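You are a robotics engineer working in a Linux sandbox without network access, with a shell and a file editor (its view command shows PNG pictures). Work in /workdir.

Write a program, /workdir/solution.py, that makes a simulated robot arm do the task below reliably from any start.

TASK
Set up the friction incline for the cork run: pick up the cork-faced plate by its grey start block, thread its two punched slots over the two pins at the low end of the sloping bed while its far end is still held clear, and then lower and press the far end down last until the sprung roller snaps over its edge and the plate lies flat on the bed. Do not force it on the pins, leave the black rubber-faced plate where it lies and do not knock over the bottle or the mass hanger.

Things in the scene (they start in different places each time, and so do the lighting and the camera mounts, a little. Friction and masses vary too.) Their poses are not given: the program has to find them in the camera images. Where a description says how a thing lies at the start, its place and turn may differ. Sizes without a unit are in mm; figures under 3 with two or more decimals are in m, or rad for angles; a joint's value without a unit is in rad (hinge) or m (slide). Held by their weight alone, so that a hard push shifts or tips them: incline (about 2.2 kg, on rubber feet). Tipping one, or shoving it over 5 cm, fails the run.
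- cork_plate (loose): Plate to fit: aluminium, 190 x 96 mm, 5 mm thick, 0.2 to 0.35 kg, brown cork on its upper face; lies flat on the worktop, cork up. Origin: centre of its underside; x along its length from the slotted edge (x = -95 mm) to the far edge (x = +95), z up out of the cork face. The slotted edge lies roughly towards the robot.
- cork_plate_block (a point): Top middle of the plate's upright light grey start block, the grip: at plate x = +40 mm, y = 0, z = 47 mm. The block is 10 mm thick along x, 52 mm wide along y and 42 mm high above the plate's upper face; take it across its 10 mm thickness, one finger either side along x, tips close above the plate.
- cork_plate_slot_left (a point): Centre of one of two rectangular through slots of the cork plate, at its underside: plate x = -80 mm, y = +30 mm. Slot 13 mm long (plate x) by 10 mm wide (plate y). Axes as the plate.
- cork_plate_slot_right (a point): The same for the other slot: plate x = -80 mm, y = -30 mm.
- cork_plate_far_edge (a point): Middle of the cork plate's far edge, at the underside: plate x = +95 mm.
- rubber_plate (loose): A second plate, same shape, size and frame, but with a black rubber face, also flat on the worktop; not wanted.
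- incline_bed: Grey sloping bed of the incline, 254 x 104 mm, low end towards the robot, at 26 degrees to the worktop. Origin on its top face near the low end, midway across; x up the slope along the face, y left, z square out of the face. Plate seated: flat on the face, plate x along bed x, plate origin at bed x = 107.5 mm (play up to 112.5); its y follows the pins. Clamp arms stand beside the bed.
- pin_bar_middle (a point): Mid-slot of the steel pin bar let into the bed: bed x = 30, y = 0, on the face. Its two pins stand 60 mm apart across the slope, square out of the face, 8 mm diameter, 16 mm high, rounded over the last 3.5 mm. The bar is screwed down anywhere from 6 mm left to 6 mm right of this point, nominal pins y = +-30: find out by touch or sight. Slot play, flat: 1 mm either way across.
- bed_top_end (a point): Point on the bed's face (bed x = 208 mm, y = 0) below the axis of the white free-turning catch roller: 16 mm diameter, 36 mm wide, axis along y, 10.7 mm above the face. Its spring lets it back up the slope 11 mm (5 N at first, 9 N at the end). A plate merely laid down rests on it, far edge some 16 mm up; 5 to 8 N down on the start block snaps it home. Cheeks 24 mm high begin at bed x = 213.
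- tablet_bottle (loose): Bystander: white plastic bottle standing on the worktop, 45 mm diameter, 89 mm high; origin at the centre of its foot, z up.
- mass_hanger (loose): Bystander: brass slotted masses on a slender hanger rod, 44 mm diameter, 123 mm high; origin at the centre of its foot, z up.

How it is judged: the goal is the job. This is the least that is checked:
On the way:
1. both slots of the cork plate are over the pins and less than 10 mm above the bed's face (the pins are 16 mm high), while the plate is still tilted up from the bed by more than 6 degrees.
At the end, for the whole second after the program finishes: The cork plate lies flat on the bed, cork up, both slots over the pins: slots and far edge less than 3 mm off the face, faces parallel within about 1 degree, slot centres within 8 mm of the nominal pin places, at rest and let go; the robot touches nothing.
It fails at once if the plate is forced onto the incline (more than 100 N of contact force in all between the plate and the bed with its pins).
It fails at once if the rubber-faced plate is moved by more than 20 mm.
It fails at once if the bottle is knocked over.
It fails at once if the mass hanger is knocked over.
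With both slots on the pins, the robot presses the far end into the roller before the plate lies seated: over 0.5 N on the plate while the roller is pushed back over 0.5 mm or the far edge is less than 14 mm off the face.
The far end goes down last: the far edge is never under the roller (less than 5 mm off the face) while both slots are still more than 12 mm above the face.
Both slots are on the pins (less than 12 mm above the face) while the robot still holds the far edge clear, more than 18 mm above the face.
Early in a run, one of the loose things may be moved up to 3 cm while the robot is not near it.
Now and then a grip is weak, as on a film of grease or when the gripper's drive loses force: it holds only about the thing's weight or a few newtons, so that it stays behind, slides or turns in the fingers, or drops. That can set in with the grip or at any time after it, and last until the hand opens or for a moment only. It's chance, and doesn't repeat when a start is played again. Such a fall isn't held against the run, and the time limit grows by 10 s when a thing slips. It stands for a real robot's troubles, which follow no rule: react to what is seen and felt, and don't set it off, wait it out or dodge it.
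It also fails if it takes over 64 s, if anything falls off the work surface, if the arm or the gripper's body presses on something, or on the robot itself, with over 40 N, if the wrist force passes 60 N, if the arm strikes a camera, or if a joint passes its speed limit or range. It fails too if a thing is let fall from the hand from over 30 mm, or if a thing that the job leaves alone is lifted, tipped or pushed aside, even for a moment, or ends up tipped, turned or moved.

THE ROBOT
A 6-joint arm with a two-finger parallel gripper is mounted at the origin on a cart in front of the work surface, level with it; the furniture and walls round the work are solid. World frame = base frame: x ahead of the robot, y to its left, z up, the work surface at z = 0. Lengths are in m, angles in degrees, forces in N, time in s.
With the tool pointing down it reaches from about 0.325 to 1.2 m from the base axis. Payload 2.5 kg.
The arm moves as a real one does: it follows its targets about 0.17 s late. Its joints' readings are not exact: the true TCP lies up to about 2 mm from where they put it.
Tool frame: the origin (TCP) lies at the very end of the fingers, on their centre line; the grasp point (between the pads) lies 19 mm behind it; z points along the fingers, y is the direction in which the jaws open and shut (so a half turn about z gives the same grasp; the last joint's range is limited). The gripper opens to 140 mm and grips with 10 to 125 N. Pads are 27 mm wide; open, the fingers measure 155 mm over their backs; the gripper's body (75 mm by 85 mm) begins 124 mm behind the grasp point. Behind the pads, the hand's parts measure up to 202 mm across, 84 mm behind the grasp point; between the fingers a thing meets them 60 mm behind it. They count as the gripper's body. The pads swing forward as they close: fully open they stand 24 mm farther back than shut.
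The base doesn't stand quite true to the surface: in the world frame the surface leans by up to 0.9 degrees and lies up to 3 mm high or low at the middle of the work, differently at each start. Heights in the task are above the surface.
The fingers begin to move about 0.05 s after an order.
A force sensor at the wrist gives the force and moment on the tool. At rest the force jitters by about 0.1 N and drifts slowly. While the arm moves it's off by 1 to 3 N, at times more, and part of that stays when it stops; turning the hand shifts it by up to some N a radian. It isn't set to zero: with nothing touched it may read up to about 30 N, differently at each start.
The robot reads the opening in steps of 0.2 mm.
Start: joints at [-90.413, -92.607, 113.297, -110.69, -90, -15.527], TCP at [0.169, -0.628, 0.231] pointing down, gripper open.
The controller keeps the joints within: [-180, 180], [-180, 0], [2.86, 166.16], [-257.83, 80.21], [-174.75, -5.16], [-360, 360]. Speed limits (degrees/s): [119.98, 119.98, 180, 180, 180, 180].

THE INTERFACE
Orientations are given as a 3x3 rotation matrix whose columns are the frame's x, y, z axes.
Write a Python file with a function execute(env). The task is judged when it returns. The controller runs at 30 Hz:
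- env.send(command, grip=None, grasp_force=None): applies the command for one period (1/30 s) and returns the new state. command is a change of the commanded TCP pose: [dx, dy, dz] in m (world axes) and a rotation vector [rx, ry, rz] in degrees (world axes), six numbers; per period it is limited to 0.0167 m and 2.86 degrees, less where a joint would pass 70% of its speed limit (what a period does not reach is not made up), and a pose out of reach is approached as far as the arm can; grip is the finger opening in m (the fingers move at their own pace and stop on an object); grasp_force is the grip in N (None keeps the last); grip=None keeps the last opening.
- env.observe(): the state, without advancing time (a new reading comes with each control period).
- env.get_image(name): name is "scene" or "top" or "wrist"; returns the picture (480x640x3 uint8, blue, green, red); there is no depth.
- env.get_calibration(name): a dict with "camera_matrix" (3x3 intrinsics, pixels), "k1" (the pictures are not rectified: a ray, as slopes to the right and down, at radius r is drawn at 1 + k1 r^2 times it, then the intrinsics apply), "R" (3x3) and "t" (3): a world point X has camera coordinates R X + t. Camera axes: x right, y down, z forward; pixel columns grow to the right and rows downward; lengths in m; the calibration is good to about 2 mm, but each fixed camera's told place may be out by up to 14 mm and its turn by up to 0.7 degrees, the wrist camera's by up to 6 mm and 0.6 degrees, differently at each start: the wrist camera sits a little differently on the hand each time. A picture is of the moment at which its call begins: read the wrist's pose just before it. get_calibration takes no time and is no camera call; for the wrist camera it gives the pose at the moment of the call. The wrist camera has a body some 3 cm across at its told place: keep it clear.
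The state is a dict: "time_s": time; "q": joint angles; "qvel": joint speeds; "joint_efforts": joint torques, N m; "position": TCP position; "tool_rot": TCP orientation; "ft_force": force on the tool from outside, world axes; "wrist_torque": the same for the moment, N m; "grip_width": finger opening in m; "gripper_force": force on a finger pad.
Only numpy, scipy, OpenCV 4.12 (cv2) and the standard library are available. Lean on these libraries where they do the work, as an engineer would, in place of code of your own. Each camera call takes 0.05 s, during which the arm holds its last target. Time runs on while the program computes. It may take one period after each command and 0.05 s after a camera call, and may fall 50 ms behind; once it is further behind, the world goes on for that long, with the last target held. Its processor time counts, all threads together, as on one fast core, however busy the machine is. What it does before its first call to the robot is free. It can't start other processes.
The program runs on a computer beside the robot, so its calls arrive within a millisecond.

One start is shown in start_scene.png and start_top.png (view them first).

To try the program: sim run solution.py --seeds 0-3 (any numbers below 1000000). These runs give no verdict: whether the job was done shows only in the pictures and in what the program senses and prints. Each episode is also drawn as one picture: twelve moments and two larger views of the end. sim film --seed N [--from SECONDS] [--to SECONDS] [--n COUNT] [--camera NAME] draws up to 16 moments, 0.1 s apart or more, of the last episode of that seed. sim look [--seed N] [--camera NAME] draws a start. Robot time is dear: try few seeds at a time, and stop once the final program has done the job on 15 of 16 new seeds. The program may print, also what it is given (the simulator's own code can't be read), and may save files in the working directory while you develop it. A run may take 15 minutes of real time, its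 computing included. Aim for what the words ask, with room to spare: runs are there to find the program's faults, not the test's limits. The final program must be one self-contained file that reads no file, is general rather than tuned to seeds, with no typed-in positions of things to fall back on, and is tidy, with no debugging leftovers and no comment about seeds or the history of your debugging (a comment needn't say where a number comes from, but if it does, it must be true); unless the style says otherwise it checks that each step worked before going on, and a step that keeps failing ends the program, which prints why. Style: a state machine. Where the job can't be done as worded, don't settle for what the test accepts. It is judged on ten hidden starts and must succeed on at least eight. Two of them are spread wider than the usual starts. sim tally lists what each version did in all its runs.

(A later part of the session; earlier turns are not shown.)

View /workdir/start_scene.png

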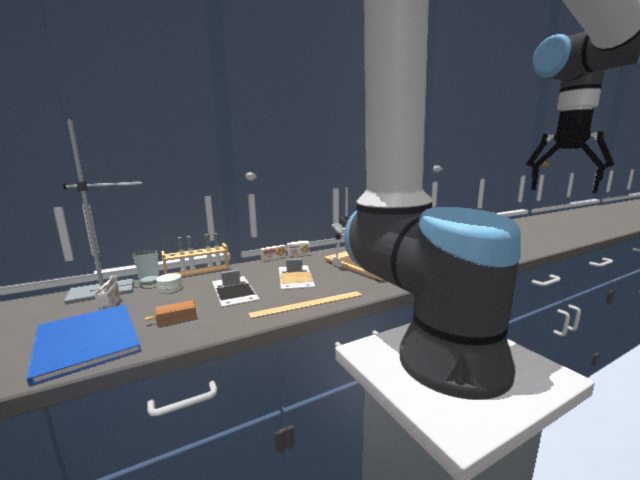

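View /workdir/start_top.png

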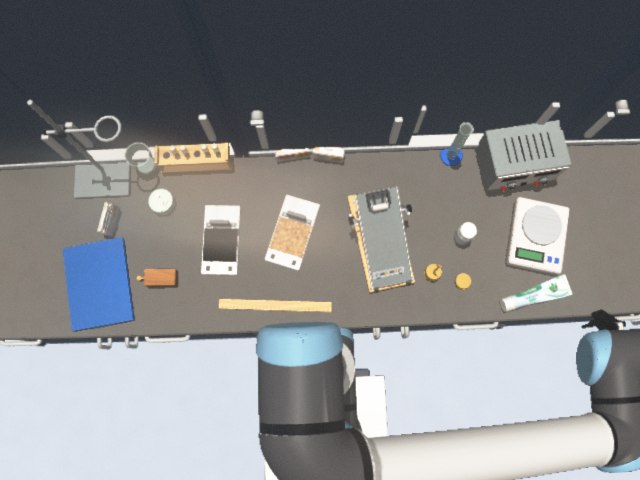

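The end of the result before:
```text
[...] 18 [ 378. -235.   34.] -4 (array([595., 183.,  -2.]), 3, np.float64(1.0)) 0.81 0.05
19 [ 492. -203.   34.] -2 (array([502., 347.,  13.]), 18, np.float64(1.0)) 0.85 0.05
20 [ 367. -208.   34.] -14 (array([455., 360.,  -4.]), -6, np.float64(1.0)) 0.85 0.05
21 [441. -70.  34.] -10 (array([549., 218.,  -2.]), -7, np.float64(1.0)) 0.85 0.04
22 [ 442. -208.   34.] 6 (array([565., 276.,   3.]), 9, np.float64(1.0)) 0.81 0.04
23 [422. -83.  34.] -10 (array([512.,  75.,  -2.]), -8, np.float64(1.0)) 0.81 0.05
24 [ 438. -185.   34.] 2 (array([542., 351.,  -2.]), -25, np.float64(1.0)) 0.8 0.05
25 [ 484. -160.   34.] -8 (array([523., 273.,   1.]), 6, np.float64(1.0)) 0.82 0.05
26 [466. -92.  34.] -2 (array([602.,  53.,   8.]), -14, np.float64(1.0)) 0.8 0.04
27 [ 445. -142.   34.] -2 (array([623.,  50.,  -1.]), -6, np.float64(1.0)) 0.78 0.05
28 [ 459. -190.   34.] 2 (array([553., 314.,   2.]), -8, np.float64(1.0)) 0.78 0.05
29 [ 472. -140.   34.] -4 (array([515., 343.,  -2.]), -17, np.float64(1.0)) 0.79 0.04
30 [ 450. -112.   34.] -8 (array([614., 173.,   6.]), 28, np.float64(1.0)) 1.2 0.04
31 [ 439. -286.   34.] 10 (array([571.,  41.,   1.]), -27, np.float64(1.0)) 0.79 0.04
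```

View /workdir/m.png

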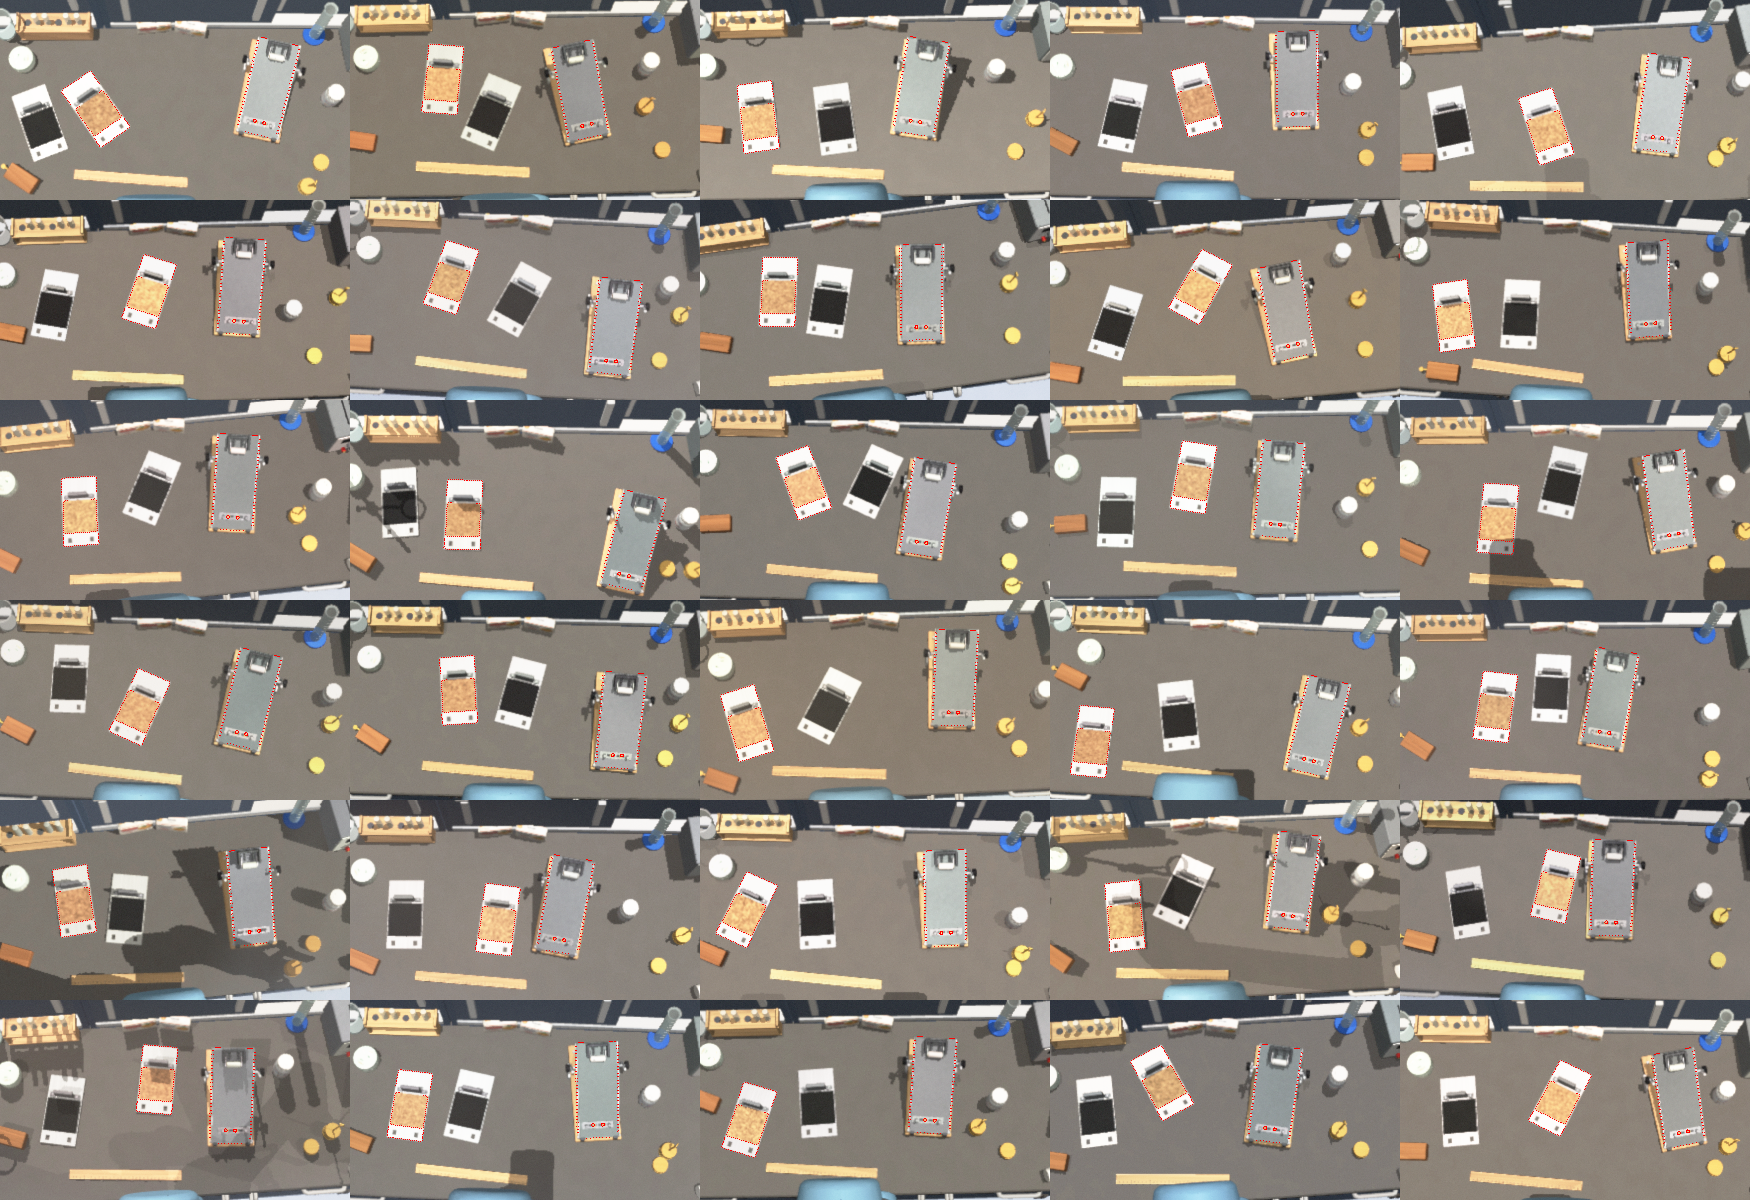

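```bash
cd /workdir; cat > control.part <<'E'

# ---------------------------------------------------------------------------- the arm

class Arm:
    """Cartesian moves, wrist force and pictures."""

    def __init__(self, env):
        self.env = env
        self.state = env.observe()
        self.target = self.pose
        self.mount = np.eye(4)     # true wrist camera in the frame of the told one
        self.zero = np.array(self.state["ft_force"], float)

    @property
    def pose(self):
        return rigid(self.state["tool_rot"], 1000 * np.asarray(self.state["position"]))

    @property
    def force(self):
        return self.state["ft_force"] - self.zero

    @property
    def opening(self):
        return 1000 * self.state["grip_width"]

    def step(self, target, **grip):
        command = np.r_[(target - self.target)[:3, 3] / 1000, turn_between(self.target, target)]
        self.state = self.env.send(command, **grip)
        self.target = target

    def hold(self, seconds):
        for _ in range(round(seconds * RATE)):
            self.step(self.target)

    def set_fingers(self, opening, force=None):
        self.step(self.target, grip=opening / 1000, grasp_force=force)

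    def wait_for_fingers(self):
        self.hold(0.2)
        for _ in range(20):
            before = self.opening
            self.hold(0.1)
            if abs(self.opening - before) < 0.3:
                return

    def settle(self):
        self.hold(0.2)
        for _ in range(20):
            if np.abs(self.state["qvel"]).max() < 0.6:
                return
            self.step(self.target)

    def tare(self):
        readings = []
        for _ in range(4):
            self.step(self.target)
            readings.append(self.state["ft_force"])
        self.zero = np.mean(readings, axis=0)

    def stop(self):
        """Take back the part of the last move that the lagging arm has not yet made."""
        here = self.pose
        ahead = norm((here - self.target)[:3, 3]) / 12, norm(turn_between(self.target, here)) / 2
        for left in range(int(max(ahead)) + 1, 0, -1):
            self.step(blend(self.target, here, 1 / left))

    def glide(self, goal, speed=380.0, turn_rate=75.0, limit=25.0):
        """Smooth move with these peak speeds.  Stops and returns False on a force over limit."""
        start, resting = self.target, self.force
        seconds = 1.5 * max(norm((goal - start)[:3, 3]) / speed,
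                            norm(turn_between(start, goal)) / turn_rate, 0.2)
        for u in np.linspace(0, 1, int(seconds * RATE) + 2)[1:]:
            self.step(blend(start, goal, u * u * (3 - 2 * u)))
            if norm(self.force - resting) > limit:
                self.stop()
                return False
        return True

    def move(self, goal, **pace):
        """Glide to a pose and come to rest there, making up what the controller clipped."""
        for _ in range(3):
            if not self.glide(goal, **pace):
                return False
            self.settle()
            if norm((self.pose - goal)[:3, 3]) < 1.5 and norm(turn_between(self.pose, goal)) < 0.4:
                return True
            self.hold(0.2)
            self.target = self.pose
        return False

    def look(self, camera="wrist"):
        self.state = self.env.observe()
        calibration = self.env.get_calibration(camera)
        mount = self.mount if camera == "wrist" else np.eye(4)
        return View(self.env.get_image(camera), calibration, self.pose, mount)


# ---------------------------------------------------------------------------- the job

HAND_DOWN = rigid([[0, -1, 0], [-1, 0, 0], [0, 0, -1]], (0, 0, 0))  # jaws along x, camera on -y
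GRASP = shift(40, 0, 10) @ HAND_DOWN
CAMERA_SIDE = 65.0
GRIP_FORCE = 80.0
OPEN = 44.0
THREAD_TILT = 10.5


class Failure(Exception):
    pass


def looking_at(frame, height):
    return frame @ shift(0, CAMERA_SIDE, height) @ HAND_DOWN


class Job:
    def __init__(self, env):
        self.arm = Arm(env)

    def say(self, text):
        print(f"{self.arm.state['time_s']:5.1f} s  {text}")

    def on_bed(self, x, z, tilt):
        return self.bed @ shift(x, self.bar, z) @ pitched(tilt) @ shift(*-SLOT_MIDDLE)

    def rel(self, pose):
        r = inv(self.bed) @ pose
        return (carry(r, SLOT_MIDDLE) - (0, self.bar, 2.5)).round(2), Rotation.from_matrix(r[:3, :3]).as_euler('ZYX', degrees=True).round(2)

    def held(self):
        view = self.arm.look()
        pose, _ = fit_edges([view], PLATE_EDGES, view.tool @ self.in_hand, (4, 4, 4, 2, 2, 2), (6, 3, 2))
        new = inv(view.tool) @ pose
        d = GRASP @ new
        self.say(f"in hand {d[:3,3].round(2)} {turn_between(np.eye(4), d).round(2)} gap {plate_gap(new, self.in_hand):.2f} sup {view.support(pose, PLATE_EDGES):.2f} w {self.arm.opening:.1f} gf {self.arm.state['gripper_force']:.1f}")
        self.in_hand = new
        return view

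    def run(self):
        arm = self.arm
        top = arm.look("top")
        bed = survey_bed(top)
        plate = detect_plate(top, anywhere=False)
        arm.set_fingers(OPEN)
        middle, yaw = carry(bed, BED_MIDDLE), yaw_of(bed)
        level = shift(*middle) @ yawed(yaw)
        arm.move(looking_at(level @ shift(-20) @ yawed(65), 140))
        views = [arm.look()]
        bed = bed_pose(*match_bed(views[0], middle, yaw + np.array([-3, 0, 3]), (60, 60), 0.5))
        bed, _ = fit_edges(views, BED_EDGES, bed, (10, 10, 10, 1, 1, 3), (8, 5, 3), BED_MIDDLE)
        level = shift(*carry(bed, BED_MIDDLE)) @ yawed(yaw_of(bed))
        arm.move(looking_at(level @ shift(-40, 10), 120))
        views.append(arm.look())
        arm.move(looking_at(bed @ shift(110, 10) @ pitched(5), 70))
        views.append(arm.look())
        bed, arm.mount = fit_edges(views, BED_EDGES, bed, (10, 10, 10, 1, 1, 3), (12, 8, 5, 3, 2), BED_MIDDLE, (4, 4, 4, .5, .5, .7))
        self.bed, self.bar = bed, find_bar_offset(views, bed)
        self.say(f"bed {bed[:3,3].round(1)} {Rotation.from_matrix(bed[:3,:3]).as_euler('ZYX',degrees=True).round(2)} bar {self.bar} mount {arm.mount[:3,3].round(2)} {turn_between(np.eye(4),arm.mount).round(2)} sup {[round(v.support(bed,BED_EDGES),2) for v in views]}")
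        level = shift(*plate[:2, 3]) @ yawed(yaw_of(plate))
        arm.glide(shift(z=50) @ arm.target)
        arm.move(looking_at(level, 170))
        views = [arm.look()]
        plate = detect_plate(views[0])
        arm.move(plate @ shift(z=60) @ GRASP)
        views.append(arm.look())
        plate, _ = fit_edges(views, PLATE_EDGES, plate, (5, 5, 5, 1, 1, 2), (4, 2))
        self.say(f"plate {plate[:3,3].round(1)} {Rotation.from_matrix(plate[:3,:3]).as_euler('ZYX',degrees=True).round(2)} sup {[round(v.support(plate,PLATE_EDGES),2) for v in views]}")
        arm.move(plate @ GRASP, speed=120, limit=10)
        arm.tare()
        arm.set_fingers(0, GRIP_FORCE)
        arm.wait_for_fingers()
        self.in_hand = inv(GRASP)
        self.say(f"force {arm.force}")
        self.held()
        arm.move(shift(z=20) @ arm.target, speed=100)
        self.say(f"force {arm.force}")
        self.held()
        arm.glide(shift(z=70) @ arm.target)
        hover = self.on_bed(68, 30, THREAD_TILT)
        arm.move(hover @ shift(0, 160, 20) @ inv(self.in_hand))
        self.held()
        arm.move(hover @ inv(self.in_hand))
        view = self.held()
        bed, _ = fit_edges([view], np.vstack([BED_EDGES, bar_edges(self.bar)]), self.bed, (1, 1, .7, .1, .1, .2), (3, 2), np.array([PIN_X, 0, 0]))
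        d = inv(self.bed) @ bed
        self.say(f"bed change {d[:3,3].round(2)} {turn_between(np.eye(4), d).round(2)} sup {view.support(bed,BED_EDGES):.2f} bar {find_bar_offset([view],bed)}")
        self.bed = bed
        arm.move(self.on_bed(30, 24, THREAD_TILT) @ inv(self.in_hand), speed=100)
        arm.tare()
        def show():
            self.say(f"{self.rel(arm.pose @ self.in_hand)} cmd {self.rel(arm.target @ self.in_hand)[0]} F {(arm.force @ self.bed[:3,:3]).round(1)}")
        z = 24
        while z > 2 and arm.force @ self.bed[:3, 2] < 4:
            z -= .5 if z > 8 else .2
            arm.step(self.on_bed(30, z, THREAD_TILT) @ inv(self.in_hand)); show()
        for i in range(8):
            arm.step(arm.target); show()
        self.held()
        for tilt in np.linspace(THREAD_TILT, 0, 50):
            arm.step(self.on_bed(29, 2.5 + 15 * np.sin(np.radians(tilt)) + .3, tilt) @ inv(self.in_hand)); show()
            if norm(arm.force) > 25: break
        for i in range(30):
            if norm(arm.force) > 15: break
            arm.step(shift(*-.1 * self.bed[:3, 2]) @ arm.target); show()
        for i in range(8):
            arm.step(arm.target); show()
        self.held()
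        plate = arm.pose @ self.in_hand
        arm.set_fingers(OPEN); arm.wait_for_fingers()
        arm.move(shift(*70 * self.bed[:3, 2]) @ arm.target, speed=150)
        view = arm.look()
        plate, _ = fit_edges([view], PLATE_EDGES, plate, (4, 4, 4, 2, 2, 2), (6, 3, 2))
        self.say(f"final {self.rel(plate)} {view.support(plate, PLATE_EDGES)}")


def execute(env):
    Job(env).run()
E
cat > hook.part <<'E'

_execute = execute
class _Env:
    def __init__(s, env): s.e = env; s.log = []; s.shots = []
    def send(s, c, **k):
        st = s.e.send(c, **k); s.log.append(st); return st
    def observe(s): return s.e.observe()
    def get_calibration(s, n): return s.e.get_calibration(n)
    def get_image(s, n):
        st = s.e.observe(); c = s.e.get_calibration(n); im = s.e.get_image(n); s.shots.append((n, im, c, st)); return im
def execute(env):
    import pickle, zlib
    np.set_printoptions(suppress=True, linewidth=200, legacy='1.25')
    e = _Env(env)
    try: _execute(e)
    finally:
        tag = '%04x' % (zlib.crc32(np.round(env.get_calibration('top')['camera_matrix'], 2).tobytes()) & 0xffff)
        print('tag', tag, 'max q3', max(s['q'][2] for s in e.log).round(1), 'end', e.log[-1]['time_s'])
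        pickle.dump((e.shots, e.log), open(f'/workdir/d/run_{tag}.pkl', 'wb'))
E
cat vision.part control.part hook.part > dev.py; sim run dev.py --seeds 0
```

```text
seed 0: ran (23.1 s, 0.48 s of it while the program computed)
  peaks (forces smoothed over 0.04 s; joint_speed as a share of its limit): {'wrist_N': 24.56, 'joint_speed': 0.5}
  printed:
      6.0 s  bed [ 460.5 -214.6   35.7] [-12.71 -26.17   0.55] bar 3.5956646927780076 mount [-3.37 -1.93  1.95] [0.32 0.38 0.74] sup [1.0, 0.95, 0.99]
      9.3 s  plate [542.5 231.4   3.9] [35.4  -0.58  0.91] sup [1.0, 0.99]
     10.9 s  force [ 0.26491692 -0.20820513  3.33979595]
     10.9 s  in hand [ 0.12  0.23 -0.04] [ 0.05 -0.59 -0.48] gap 1.51 sup 0.96 w 7.6 gf 79.9
     11.6 s  force [-0.11646102  0.02936352 -2.94062094]
     11.6 s  in hand [ 0.3   0.17 -0.33] [ 0.01 -0.85 -0.53] gap 0.78 sup 0.97 w 7.6 gf 79.1
     13.8 s  in hand [ 0.34  0.26 -0.32] [ 0.1  -0.72 -0.46] gap 0.36 sup 0.99 w 7.6 gf 79.2
     14.9 s  in hand [ 0.13  0.39 -0.17] [ 0.13 -1.17 -0.5 ] gap 0.94 sup 0.92 w 7.6 gf 79.2
     14.9 s  bed change [0.54 0.25 0.69] [ 0.01 -0.01 -0.07] sup 0.78 bar 3.725917098333585
     15.9 s  (array([29.66,  0.18, 21.33]), array([ -0.02, -10.46,   0.02])) cmd [30.  0. 21.] F [-0.1 -0.1 -0. ]
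     15.9 s  (array([29.67,  0.17, 21.34]), array([ -0.02, -10.46,   0.02])) cmd [30.   0.  20.5] F [-0.1  0.1  0.2]
     16.0 s  (array([29.72,  0.19, 21.25]), array([ -0.01, -10.47,   0.02])) cmd [30.  0. 20.] F [-0.   0.1  0.2]
     16.0 s  (array([29.72,  0.2 , 21.08]), array([ -0.02, -10.47,   0.02])) cmd [30.   0.  19.5] F [-0.2 -0.1  0.3]
     16.1 s  (array([29.71,  0.17, 20.82]), array([ -0.02, -10.47,   0.01])) cmd [30.  0. 19.] F [-0.  -0.3  0.1]
     16.1 s  (array([29.67,  0.15, 20.46]), array([ -0.02, -10.47,   0.01])) cmd [30.   0.  18.5] F [ 0.2 -0.2 -0. ]
     16.1 s  (array([29.65,  0.12, 20.07]), array([ -0.02, -10.46,   0.01])) cmd [30.  0. 18.] F [ 0.1 -0.   0.2]
     16.1 s  (array([29.68,  0.13, 19.66]), array([ -0.02, -10.47,   0.01])) cmd [30.   0.  17.5] F [-0.  -0.  -0.1]
     16.2 s  (array([29.63,  0.16, 19.16]), array([ -0.02, -10.46,   0.02])) cmd [30.  0. 17.] F [-0.1 -0.3  0.2]
     16.2 s  (array([29.62,  0.18, 18.68]), array([ -0.02, -10.46,   0.02])) cmd [30.   0.  16.5] F [-0.  -0.3  0. ]
     16.2 s  (array([29.61,  0.16, 18.21]), array([ -0.02, -10.46,   0.02])) cmd [30.  0. 16.] F [ 0.1 -0.3  0.1]
     16.3 s  (array([29.64,  0.15, 17.75]), array([ -0.02, -10.46,   0.02])) cmd [30.   0.  15.5] F [-0.1 -0.3  0.1]
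     16.3 s  (array([29.62,  0.18, 17.26]), array([ -0.02, -10.46,   0.02])) cmd [30.  0. 15.] F [-0.1 -0.1  0.1]
     16.4 s  (array([29.64,  0.15, 16.77]), array([ -0.02, -10.46,   0.02])) cmd [30.   0.  14.5] F [-0.  -0.3  0.2]
     16.4 s  (array([29.61,  0.15, 16.28]), array([ -0.02, -10.46,   0.02])) cmd [30.  0. 14.] F [-0.4 -0.4  0.3]
     16.4 s  (array([29.64,  0.15, 15.79]), array([ -0.02, -10.46,   0.02])) cmd [30.   0.  13.5] F [-0.2 -0.6  0.3]
     16.4 s  (array([29.63,  0.17, 15.29]), array([ -0.02, -10.46,   0.02])) cmd [30.  0. 13.] F [-0.4 -0.4  0.2]
     16.5 s  (array([29.63,  0.16, 14.79]), array([ -0.02, -10.46,   0.02])) cmd [30.   0.  12.5] F [ 0.  -0.1 -0.2]
     16.5 s  (array([29.66,  0.17, 14.3 ]), array([ -0.02, -10.47,   0.02])) cmd [30.  0. 12.] F [-0.2  0.2  0.3]
     16.6 s  (array([29.61,  0.16, 13.79]), array([ -0.02, -10.46,   0.02])) cmd [30.   0.  11.5] F [-0.3 -0.   0.1]
     16.6 s  (array([29.63,  0.17, 13.3 ]), array([ -0.02, -10.46,   0.02])) cmd [30.  0. 11.] F [-0.2 -0.1  0.1]
     16.6 s  (array([29.65,  0.17, 12.81]), array([ -0.02, -10.46,   0.02])) cmd [30.   0.  10.5] F [-0.2 -0.3 -0. ]
     16.6 s  (array([29.62,  0.15, 12.29]), array([ -0.02, -10.46,   0.02])) cmd [30.  0. 10.] F [-0.1 -0.1  0.2]
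     16.7 s  (array([29.64,  0.15, 11.81]), array([ -0.02, -10.46,   0.02])) cmd [30.   0.   9.5] F [-0.4 -0.1  0.3]
     16.7 s  (array([29.63,  0.16, 11.3 ]), array([ -0.02, -10.46,   0.02])) cmd [30.  0.  9.] F [-0.3  0.3  0.2]
     16.8 s  (array([29.62,  0.17, 10.8 ]), array([ -0.02, -10.46,   0.02])) cmd [30.   0.   8.5] F [-0.2 -0.   0.2]
     16.8 s  (array([29.63,  0.14, 10.32]), array([ -0.02, -10.46,   0.01])) cmd [30.  0.  8.] F [-0.2 -0.1  0.2]
     16.8 s  (array([29.63,  0.18,  9.8 ]), array([ -0.02, -10.46,   0.02])) cmd [30.   0.   7.5] F [0.  0.  0.2]
     16.9 s  (array([29.63,  0.16,  9.31]), array([ -0.02, -10.46,   0.02])) cmd [30.  0.  7.] F [ 0.1 -0.2  0.2]
     16.9 s  (array([29.62,  0.13,  8.8 ]), array([ -0.02, -10.46,   0.02])) cmd [30.  -0.   6.5] F [ 0.3 -0.2  0.1]
     16.9 s  (array([29.65,  0.15,  8.3 ]), array([ -0.02, -10.46,   0.02])) cmd [30. -0.  6.] F [-0.1 -0.2 -0.1]
     16.9 s  (array([29.65,  0.16,  7.81]), array([ -0.02, -10.46,   0.02])) cmd [30.   0.   5.5] F [-0.  -0.4  0. ]
     17.0 s  (array([29.66,  0.15,  7.32]), array([ -0.02, -10.47,   0.02])) cmd [30.   0.   5.3] F [ 0.1 -0.1  0.2]
     17.0 s  (array([29.68,  0.16,  6.84]), array([ -0.01, -10.47,   0.01])) cmd [30.   0.   5.1] F [-0.  -0.2  0.2]
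     17.1 s  (array([29.68,  0.16,  6.42]), array([ -0.01, -10.47,   0.01])) cmd [30.   0.   4.9] F [ 0.2 -0.3  0.2]
     17.1 s  (array([29.64,  0.17,  5.99]), array([ -0.02, -10.47,   0.02])) cmd [30.   0.   4.7] F [ 0.2 -0.2  0.4]
     17.1 s  (array([29.61,  0.17,  5.64]), array([ -0.02, -10.46,   0.02])) cmd [30.   0.   4.5] F [0.1 0.  0.4]
     17.1 s  (array([29.58,  0.18,  5.33]), array([ -0.02, -10.46,   0.02])) cmd [30.   0.   4.3] F [-0.1 -0.1  0.4]
     17.2 s  (array([29.64,  0.16,  5.09]), array([ -0.02, -10.46,   0.02])) cmd [30.   0.   4.1] F [-0.3 -0.1  0.2]
     17.2 s  (array([29.59,  0.19,  4.82]), array([ -0.02, -10.46,   0.02])) cmd [30.   0.   3.9] F [-0.1 -0.2 -0. ]
     17.2 s  (array([29.63,  0.18,  4.6 ]), array([ -0.02, -10.46,   0.02])) cmd [30.   0.   3.7] F [-0.2 -0.2  0.3]
     17.3 s  (array([29.64,  0.17,  4.38]), array([ -0.02, -10.46,   0.02])) cmd [30.   0.   3.5] F [-0.2 -0.1  0.2]
     17.3 s  (array([29.63,  0.15,  4.18]), array([ -0.02, -10.46,   0.01])) cmd [30.   0.   3.3] F [-0.1 -0.2  0.1]
     17.4 s  (array([29.65,  0.14,  3.98]), array([ -0.02, -10.47,   0.01])) cmd [30.   0.   3.1] F [-0.2 -0.2 -0.1]
     17.4 s  (array([29.59,  0.15,  3.74]), array([ -0.02, -10.46,   0.02])) cmd [30.   0.   2.9] F [-0.1 -0.3 -0.1]
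     17.4 s  (array([29.62,  0.18,  3.53]), array([ -0.02, -10.46,   0.02])) cmd [30.   0.   2.7] F [-0.3 -0.3 -0.1]
     17.4 s  (array([29.63,  0.16,  3.34]), array([ -0.02, -10.46,   0.02])) cmd [30.   0.   2.5] F [-0.2 -0.3  0. ]
     17.5 s  (array([29.63,  0.15,  3.14]), array([ -0.02, -10.46,   0.02])) cmd [30.   0.   2.3] F [-0.2 -0.2 -0.2]
     17.5 s  (array([29.6 ,  0.2 ,  2.93]), array([ -0.02, -10.46,   0.02])) cmd [30.   0.   2.1] F [-0.3 -0.1 -0.1]
     17.6 s  (array([29.62,  0.18,  2.74]), array([ -0.02, -10.46,   0.02])) cmd [30.   0.   1.9] F [-0.3 -0.1 -0.2]
     17.6 s  (array([29.66,  0.17,  2.55]), array([ -0.02, -10.47,   0.02])) cmd [30.   0.   1.7] F [-0.2 -0.2 -0.1]
     17.6 s  (array([29.63,  0.2 ,  2.33]), array([ -0.02, -10.46,   0.02])) cmd [30.   0.   1.5] F [-0.2 -0.1 -0.1]
     17.6 s  (array([29.63,  0.15,  2.13]), array([ -0.02, -10.46,   0.02])) cmd [30.   0.   1.3] F [-0.3 -0.1  0.1]
     17.7 s  (array([29.64,  0.17,  1.94]), array([ -0.02, -10.46,   0.02])) cmd [30.   0.   1.1] F [-0.4 -0.2  0.8]
     17.7 s  (array([29.67,  0.12,  1.77]), array([ -0.02, -10.47,   0.01])) cmd [30.   0.   0.9] F [-0.4 -0.   1.1]
     17.8 s  (array([29.7 ,  0.13,  1.56]), array([ -0.02, -10.47,   0.01])) cmd [30.   0.   0.7] F [-0.  -0.2  1.4]
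     17.8 s  (array([29.73,  0.08,  1.39]), array([ -0.02, -10.47,   0.01])) cmd [30.   0.   0.5] F [ 0.1 -0.2  1.9]
     17.8 s  (array([29.76,  0.06,  1.19]), array([ -0.01, -10.47,   0.01])) cmd [30.   0.   0.3] F [ 0.3 -0.2  2.3]
     17.9 s  (array([29.78,  0.12,  1.  ]), array([ -0.01, -10.48,   0.01])) cmd [30.   0.   0.1] F [0.3 0.1 2.6]
     17.9 s  (array([29.81,  0.07,  0.81]), array([ -0.01, -10.48,   0.01])) cmd [30.   0.  -0.1] F [0.5 0.  3.1]
     17.9 s  (array([29.83,  0.05,  0.62]), array([ -0.01, -10.48,   0.01])) cmd [30.   0.  -0.3] F [0.6 0.1 3.8]
     17.9 s  (array([29.86,  0.1 ,  0.41]), array([ -0.01, -10.48,   0.01])) cmd [30.   0.  -0.5] F [0.7 0.2 4.6]
     18.0 s  (array([29.92,  0.03,  0.26]), array([ -0.01, -10.49,   0.  ])) cmd [30.   0.  -0.5] F [0.7 0.1 5.2]
     18.0 s  (array([30.  ,  0.01,  0.1 ]), array([ -0. , -10.5,   0. ])) cmd [30.   0.  -0.5] F [0.8 0.  5.9]
     18.1 s  (array([30.03, -0.02, -0.05]), array([ -0.01, -10.5 ,  -0.  ])) cmd [30.   0.  -0.5] F [1.2 0.1 6.8]
     18.1 s  (array([30.08, -0.06, -0.16]), array([ -0.01, -10.5 ,  -0.  ])) cmd [30.   0.  -0.5] F [1.3 0.3 7.2]
     18.1 s  (array([30.1 , -0.04, -0.24]), array([ -0. , -10.5,  -0. ])) cmd [30.   0.  -0.5] F [1.3 0.4 7.8]
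     18.1 s  (array([30.07, -0.03, -0.31]), array([ -0. , -10.5,  -0. ])) cmd [30.   0.  -0.5] F [1.2 0.4 8.1]
     18.2 s  (array([30.13, -0.06, -0.33]), array([ -0.  , -10.51,  -0.01])) cmd [30.   0.  -0.5] F [1.2 0.3 8.3]
     18.2 s  (array([30.15, -0.05, -0.36]), array([ -0.  , -10.51,  -0.  ])) cmd [30.   0.  -0.5] F [1.2 0.3 8.5]
     18.2 s  in hand [-0.36  0.41  0.6 ] [ 0.07  0.02 -0.63] gap 2.87 sup 0.88 w 7.6 gf 79.0
     18.3 s  (array([29.3 ,  0.13,  1.94]), array([-0.13, -9.32, -0.05])) cmd [29.    0.    3.03] F [1.3 0.4 8.7]
     18.3 s  (array([29.26,  0.04,  1.97]), array([-0.13, -9.36, -0.05])) cmd [29.    0.    2.98] F [1.4 0.9 7. ]
     18.4 s  (array([29.22,  0.06,  2.11]), array([-0.11, -9.53, -0.04])) cmd [29.    0.    2.92] F [0.8 0.4 7.5]
     18.4 s  (array([29.2 ,  0.08,  2.31]), array([-0.08, -9.72, -0.02])) cmd [29.    0.    2.87] F [1.  0.4 7. ]
     18.4 s  (array([29.14,  0.08,  2.49]), array([-0.06, -9.83, -0.02])) cmd [29.    0.    2.81] F [0.5 0.1 6.5]
     18.5 s  (array([28.99,  0.11,  2.58]), array([-0.05, -9.86, -0.01])) cmd [29.    0.    2.76] F [ 0.6 -0.   5.4]
     18.5 s  (array([28.88,  0.14,  2.64]), array([-0.04, -9.82, -0.01])) cmd [29.   0.   2.7] F [ 0.5 -0.   5.1]
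     18.5 s  (array([28.85,  0.14,  2.67]), array([-0.04, -9.74,  0.  ])) cmd [29.    0.    2.65] F [0.6 0.1 5.1]
     18.6 s  (array([28.87,  0.1 ,  2.7 ]), array([-0.03, -9.62,  0.  ])) cmd [29.    0.    2.59] F [0.5 0.4 4.9]
     18.6 s  (array([28.86,  0.07,  2.67]), array([-0.03, -9.47,  0.  ])) cmd [29.    0.    2.54] F [0.2 0.6 4.6]
     18.6 s  (array([28.82,  0.08,  2.64]), array([-0.02, -9.29,  0.01])) cmd [29.    0.    2.48] F [0.3 0.6 4.1]
     18.7 s  (array([28.87,  0.08,  2.63]), array([-0.02, -9.11,  0.01])) cmd [29.    0.    2.42] F [0.6 0.2 3.9]
     18.7 s  (array([28.86,  0.06,  2.57]), array([-0.02, -8.92,  0.01])) cmd [29.    0.    2.37] F [0.9 0.4 4. ]
     18.7 s  (array([28.88,  0.07,  2.53]), array([-0.02, -8.72,  0.01])) cmd [29.    0.    2.31] F [0.6 0.4 4.4]
     18.8 s  (array([28.91,  0.03,  2.51]), array([-0.02, -8.52,  0.  ])) cmd [29.    0.    2.26] F [0.7 0.2 4.4]
     18.8 s  (array([28.87,  0.07,  2.43]), array([-0.01, -8.31,  0.01])) cmd [29.   0.   2.2] F [0.6 0.8 4.3]
     18.8 s  (array([28.9 ,  0.03,  2.39]), array([-0.01, -8.1 ,  0.01])) cmd [29.    0.    2.15] F [0.4 0.9 4.2]
     18.9 s  (array([28.88,  0.06,  2.33]), array([-0.01, -7.88,  0.01])) cmd [29.    0.    2.09] F [0.3 0.6 3.9]
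     18.9 s  (array([28.92,  0.02,  2.28]), array([-0.01, -7.68,  0.01])) cmd [29.    0.    2.04] F [0.8 0.3 3.9]
     18.9 s  (array([28.91,  0.07,  2.22]), array([-0.01, -7.46,  0.01])) cmd [29.    0.    1.98] F [0.7 0.5 3.6]
     19.0 s  (array([28.92,  0.04,  2.17]), array([-0.01, -7.25,  0.01])) cmd [29.    0.    1.92] F [0.5 0.3 3.8]
     19.0 s  (array([28.94,  0.04,  2.12]), array([-0.01, -7.04,  0.01])) cmd [29.   -0.    1.87] F [ 0.6 -0.3  3.9]
     19.0 s  (array([28.87,  0.05,  2.04]), array([-0.01, -6.82,  0.01])) cmd [29.    0.    1.81] F [0.6 0.2 4.2]
     19.1 s  (array([28.93,  0.04,  2.  ]), array([-0.01, -6.61,  0.01])) cmd [29.   -0.    1.76] F [ 0.3 -0.2  4. ]
     19.1 s  (array([28.91,  0.03,  1.94]), array([-0.01, -6.39,  0.01])) cmd [29.   0.   1.7] F [ 0.7 -0.   4.1]
     19.1 s  (array([28.91,  0.05,  1.89]), array([-0.01, -6.18,  0.01])) cmd [29.   -0.    1.64] F [ 0.5 -0.3  4.1]
     19.2 s  (array([28.85,  0.07,  1.81]), array([-0.01, -5.96,  0.01])) cmd [29.    0.    1.59] F [ 0.7 -0.1  4.2]
     19.2 s  (array([28.91,  0.05,  1.78]), array([-0.01, -5.75,  0.01])) cmd [29.    0.    1.53] F [0.2 0.1 5.4]
     19.2 s  (array([28.95, -0.02,  1.77]), array([-0.01, -5.54, -0.  ])) cmd [29.    0.    1.48] F [-5.1  0.8 16.1]
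     19.3 s  (array([28.88, -0.02,  1.72]), array([-0.01, -5.32, -0.  ])) cmd [29.    0.    1.42] F [-4.9  0.6 13.1]
     19.3 s  (array([28.78,  0.01,  1.65]), array([-0.01, -5.1 , -0.  ])) cmd [29.   -0.    1.37] F [-5.2  0.1 11.1]
     19.3 s  (array([28.65,  0.02,  1.58]), array([-0.02, -4.87, -0.  ])) cmd [29.    0.    1.31] F [-5.6 -0.6  9.4]
     19.4 s  (array([28.48,  0.04,  1.47]), array([-0.02, -4.64, -0.  ])) cmd [29.    0.    1.25] F [-5.6 -0.7  7.8]
     19.4 s  (array([28.4 ,  0.09,  1.4 ]), array([-0.03, -4.42,  0.  ])) cmd [29.   0.   1.2] F [-5.8 -1.1  6.5]
     19.4 s  (array([28.22,  0.13,  1.28]), array([-0.03, -4.19,  0.01])) cmd [29.    0.    1.14] F [-5.8 -0.9  6.1]
     19.5 s  (array([28.15,  0.18,  1.19]), array([-0.04, -3.96,  0.01])) cmd [29.    0.    1.09] F [-6.1 -1.3  5.2]
     19.5 s  (array([28.04,  0.22,  1.1 ]), array([-0.04, -3.74,  0.02])) cmd [29.    0.    1.03] F [-5.6 -1.1  4.4]
     19.5 s  (array([27.99,  0.21,  1.04]), array([-0.04, -3.52,  0.01])) cmd [29.    0.    0.97] F [-5.9 -1.5  3.9]
     19.6 s  (array([27.93,  0.22,  0.96]), array([-0.04, -3.3 ,  0.02])) cmd [29.    0.    0.92] F [-5.6 -1.5  3.4]
     19.6 s  (array([27.88,  0.23,  0.89]), array([-0.05, -3.08,  0.02])) cmd [29.    0.    0.86] F [-5.6 -1.1  3.3]
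     19.6 s  (array([27.94,  0.2 ,  0.85]), array([-0.04, -2.87,  0.02])) cmd [29.   0.   0.8] F [-5.9 -1.1  3.8]
     19.7 s  (array([27.9 ,  0.23,  0.78]), array([-0.04, -2.65,  0.02])) cmd [29.    0.    0.75] F [-6.  -1.2  3.4]
     19.7 s  (array([27.88,  0.23,  0.73]), array([-0.04, -2.44,  0.02])) cmd [29.    0.    0.69] F [-5.7 -1.6  3.4]
     19.7 s  (array([27.88,  0.24,  0.67]), array([-0.04, -2.22,  0.02])) cmd [29.   -0.    0.64] F [-5.7 -1.5  3.6]
     19.8 s  (array([27.89,  0.24,  0.62]), array([-0.04, -2.01,  0.02])) cmd [29.    0.    0.58] F [-5.5 -1.6  2.9]
     19.8 s  (array([27.84,  0.23,  0.54]), array([-0.05, -1.79,  0.02])) cmd [29.    0.    0.52] F [-5.9 -1.4  2.2]
     19.8 s  (array([27.8 ,  0.28,  0.46]), array([-0.04, -1.57,  0.02])) cmd [29.    0.    0.47] F [-6.  -1.9  1.2]
     19.9 s  (array([27.75,  0.28,  0.41]), array([-0.05, -1.35,  0.02])) cmd [29.    0.    0.41] F [-5.8 -2.3  0.4]
     19.9 s  (array([27.69,  0.3 ,  0.33]), array([-0.05, -1.13,  0.02])) cmd [29.    0.    0.36] F [-5.8 -2.1  0. ]
     19.9 s  (array([27.68,  0.31,  0.27]), array([-0.05, -0.92,  0.03])) cmd [29.   0.   0.3] F [-5.1 -2.  -1.1]
     20.0 s  (array([27.63,  0.35,  0.2 ]), array([-0.05, -0.7 ,  0.03])) cmd [29.   0.   0.2] F [-4.9 -2.4 -0.4]
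     20.0 s  (array([27.7 ,  0.24,  0.19]), array([-0.05, -0.5 ,  0.02])) cmd [29.   0.   0.1] F [-8.7 -2.8 11.1]
     20.0 s  (array([27.96,  0.15,  0.24]), array([-0.04, -0.35,  0.01])) cmd [29.  0. -0.] F [-7.5 -0.4 15.1]
     20.1 s  (array([28.23,  0.1 ,  0.25]), array([-0.03, -0.25,  0.  ])) cmd [29.  0. -0.] F [-8.   0.3 17.8]
     20.1 s  (array([28.43,  0.07,  0.22]), array([-0.02, -0.17, -0.  ])) cmd [29.  0. -0.] F [-7.9  0.5 20.2]
     20.1 s  (array([28.61,  0.04,  0.23]), array([-0.02, -0.12, -0.01])) cmd [29.  0. -0.] F [-7.9  1.  21.8]
     20.2 s  (array([28.72,  0.01,  0.22]), array([-0.01, -0.08, -0.01])) cmd [29.  0. -0.] F [-8.1  1.2 23. ]
     20.2 s  (array([28.8 , -0.04,  0.22]), array([-0.01, -0.05, -0.01])) cmd [29.  0. -0.] F [-8.   1.3 23.7]
     20.2 s  (array([28.88, -0.05,  0.22]), array([-0.01, -0.04, -0.02])) cmd [29.  0. -0.] F [-8.2  1.4 24.3]
     20.3 s  (array([28.9 , -0.04,  0.21]), array([-0.01, -0.03, -0.02])) cmd [29.  0. -0.] F [-8.2  1.5 24.9]
     20.3 s  (array([28.94, -0.06,  0.23]), array([-0.01, -0.02, -0.02])) cmd [29.  0. -0.] F [-8.2  1.6 25.1]
     20.3 s  in hand [ 0.    0.81 -0.22] [ 0.35 -0.52 -0.62] gap 2.02 sup 0.87 w 7.6 gf 82.3
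     21.8 s  final (array([28.8 ,  0.12, -0.98]), array([ 0.04, -0.09,  0.07])) 0.912621359223301
    tag af4a max q3 149.8 end 21.75
seed 0 drawn, picture: /workdir/pics/film_3_0.png
1 run
```

View /workdir/pics/film_3_0.png

```bash
cd /workdir; cat > sh.py <<'E'
import pickle,sys,cv2,numpy as np
shots,log=pickle.load(open(f'd/run_{sys.argv[1]}.pkl','rb'))
idx=[int(a) for a in sys.argv[2:]] or range(len(shots))
im=[]
for i in idx:
    m=shots[i][1].copy();cv2.putText(m,f"{i} t={shots[i][3]['time_s']:.1f}",(10,30),0,1,(0,0,255),2);im.append(m)
while len(im)%3:im.append(im[0]*0)
M=np.vstack([np.hstack(im[i:i+3]) for i in range(0,len(im),3)]);cv2.imwrite('m.png',M)
E
python3 sh.py af4a 1 2 3 4 5 6 8 9 10 11 12
```

View /workdir/m.png

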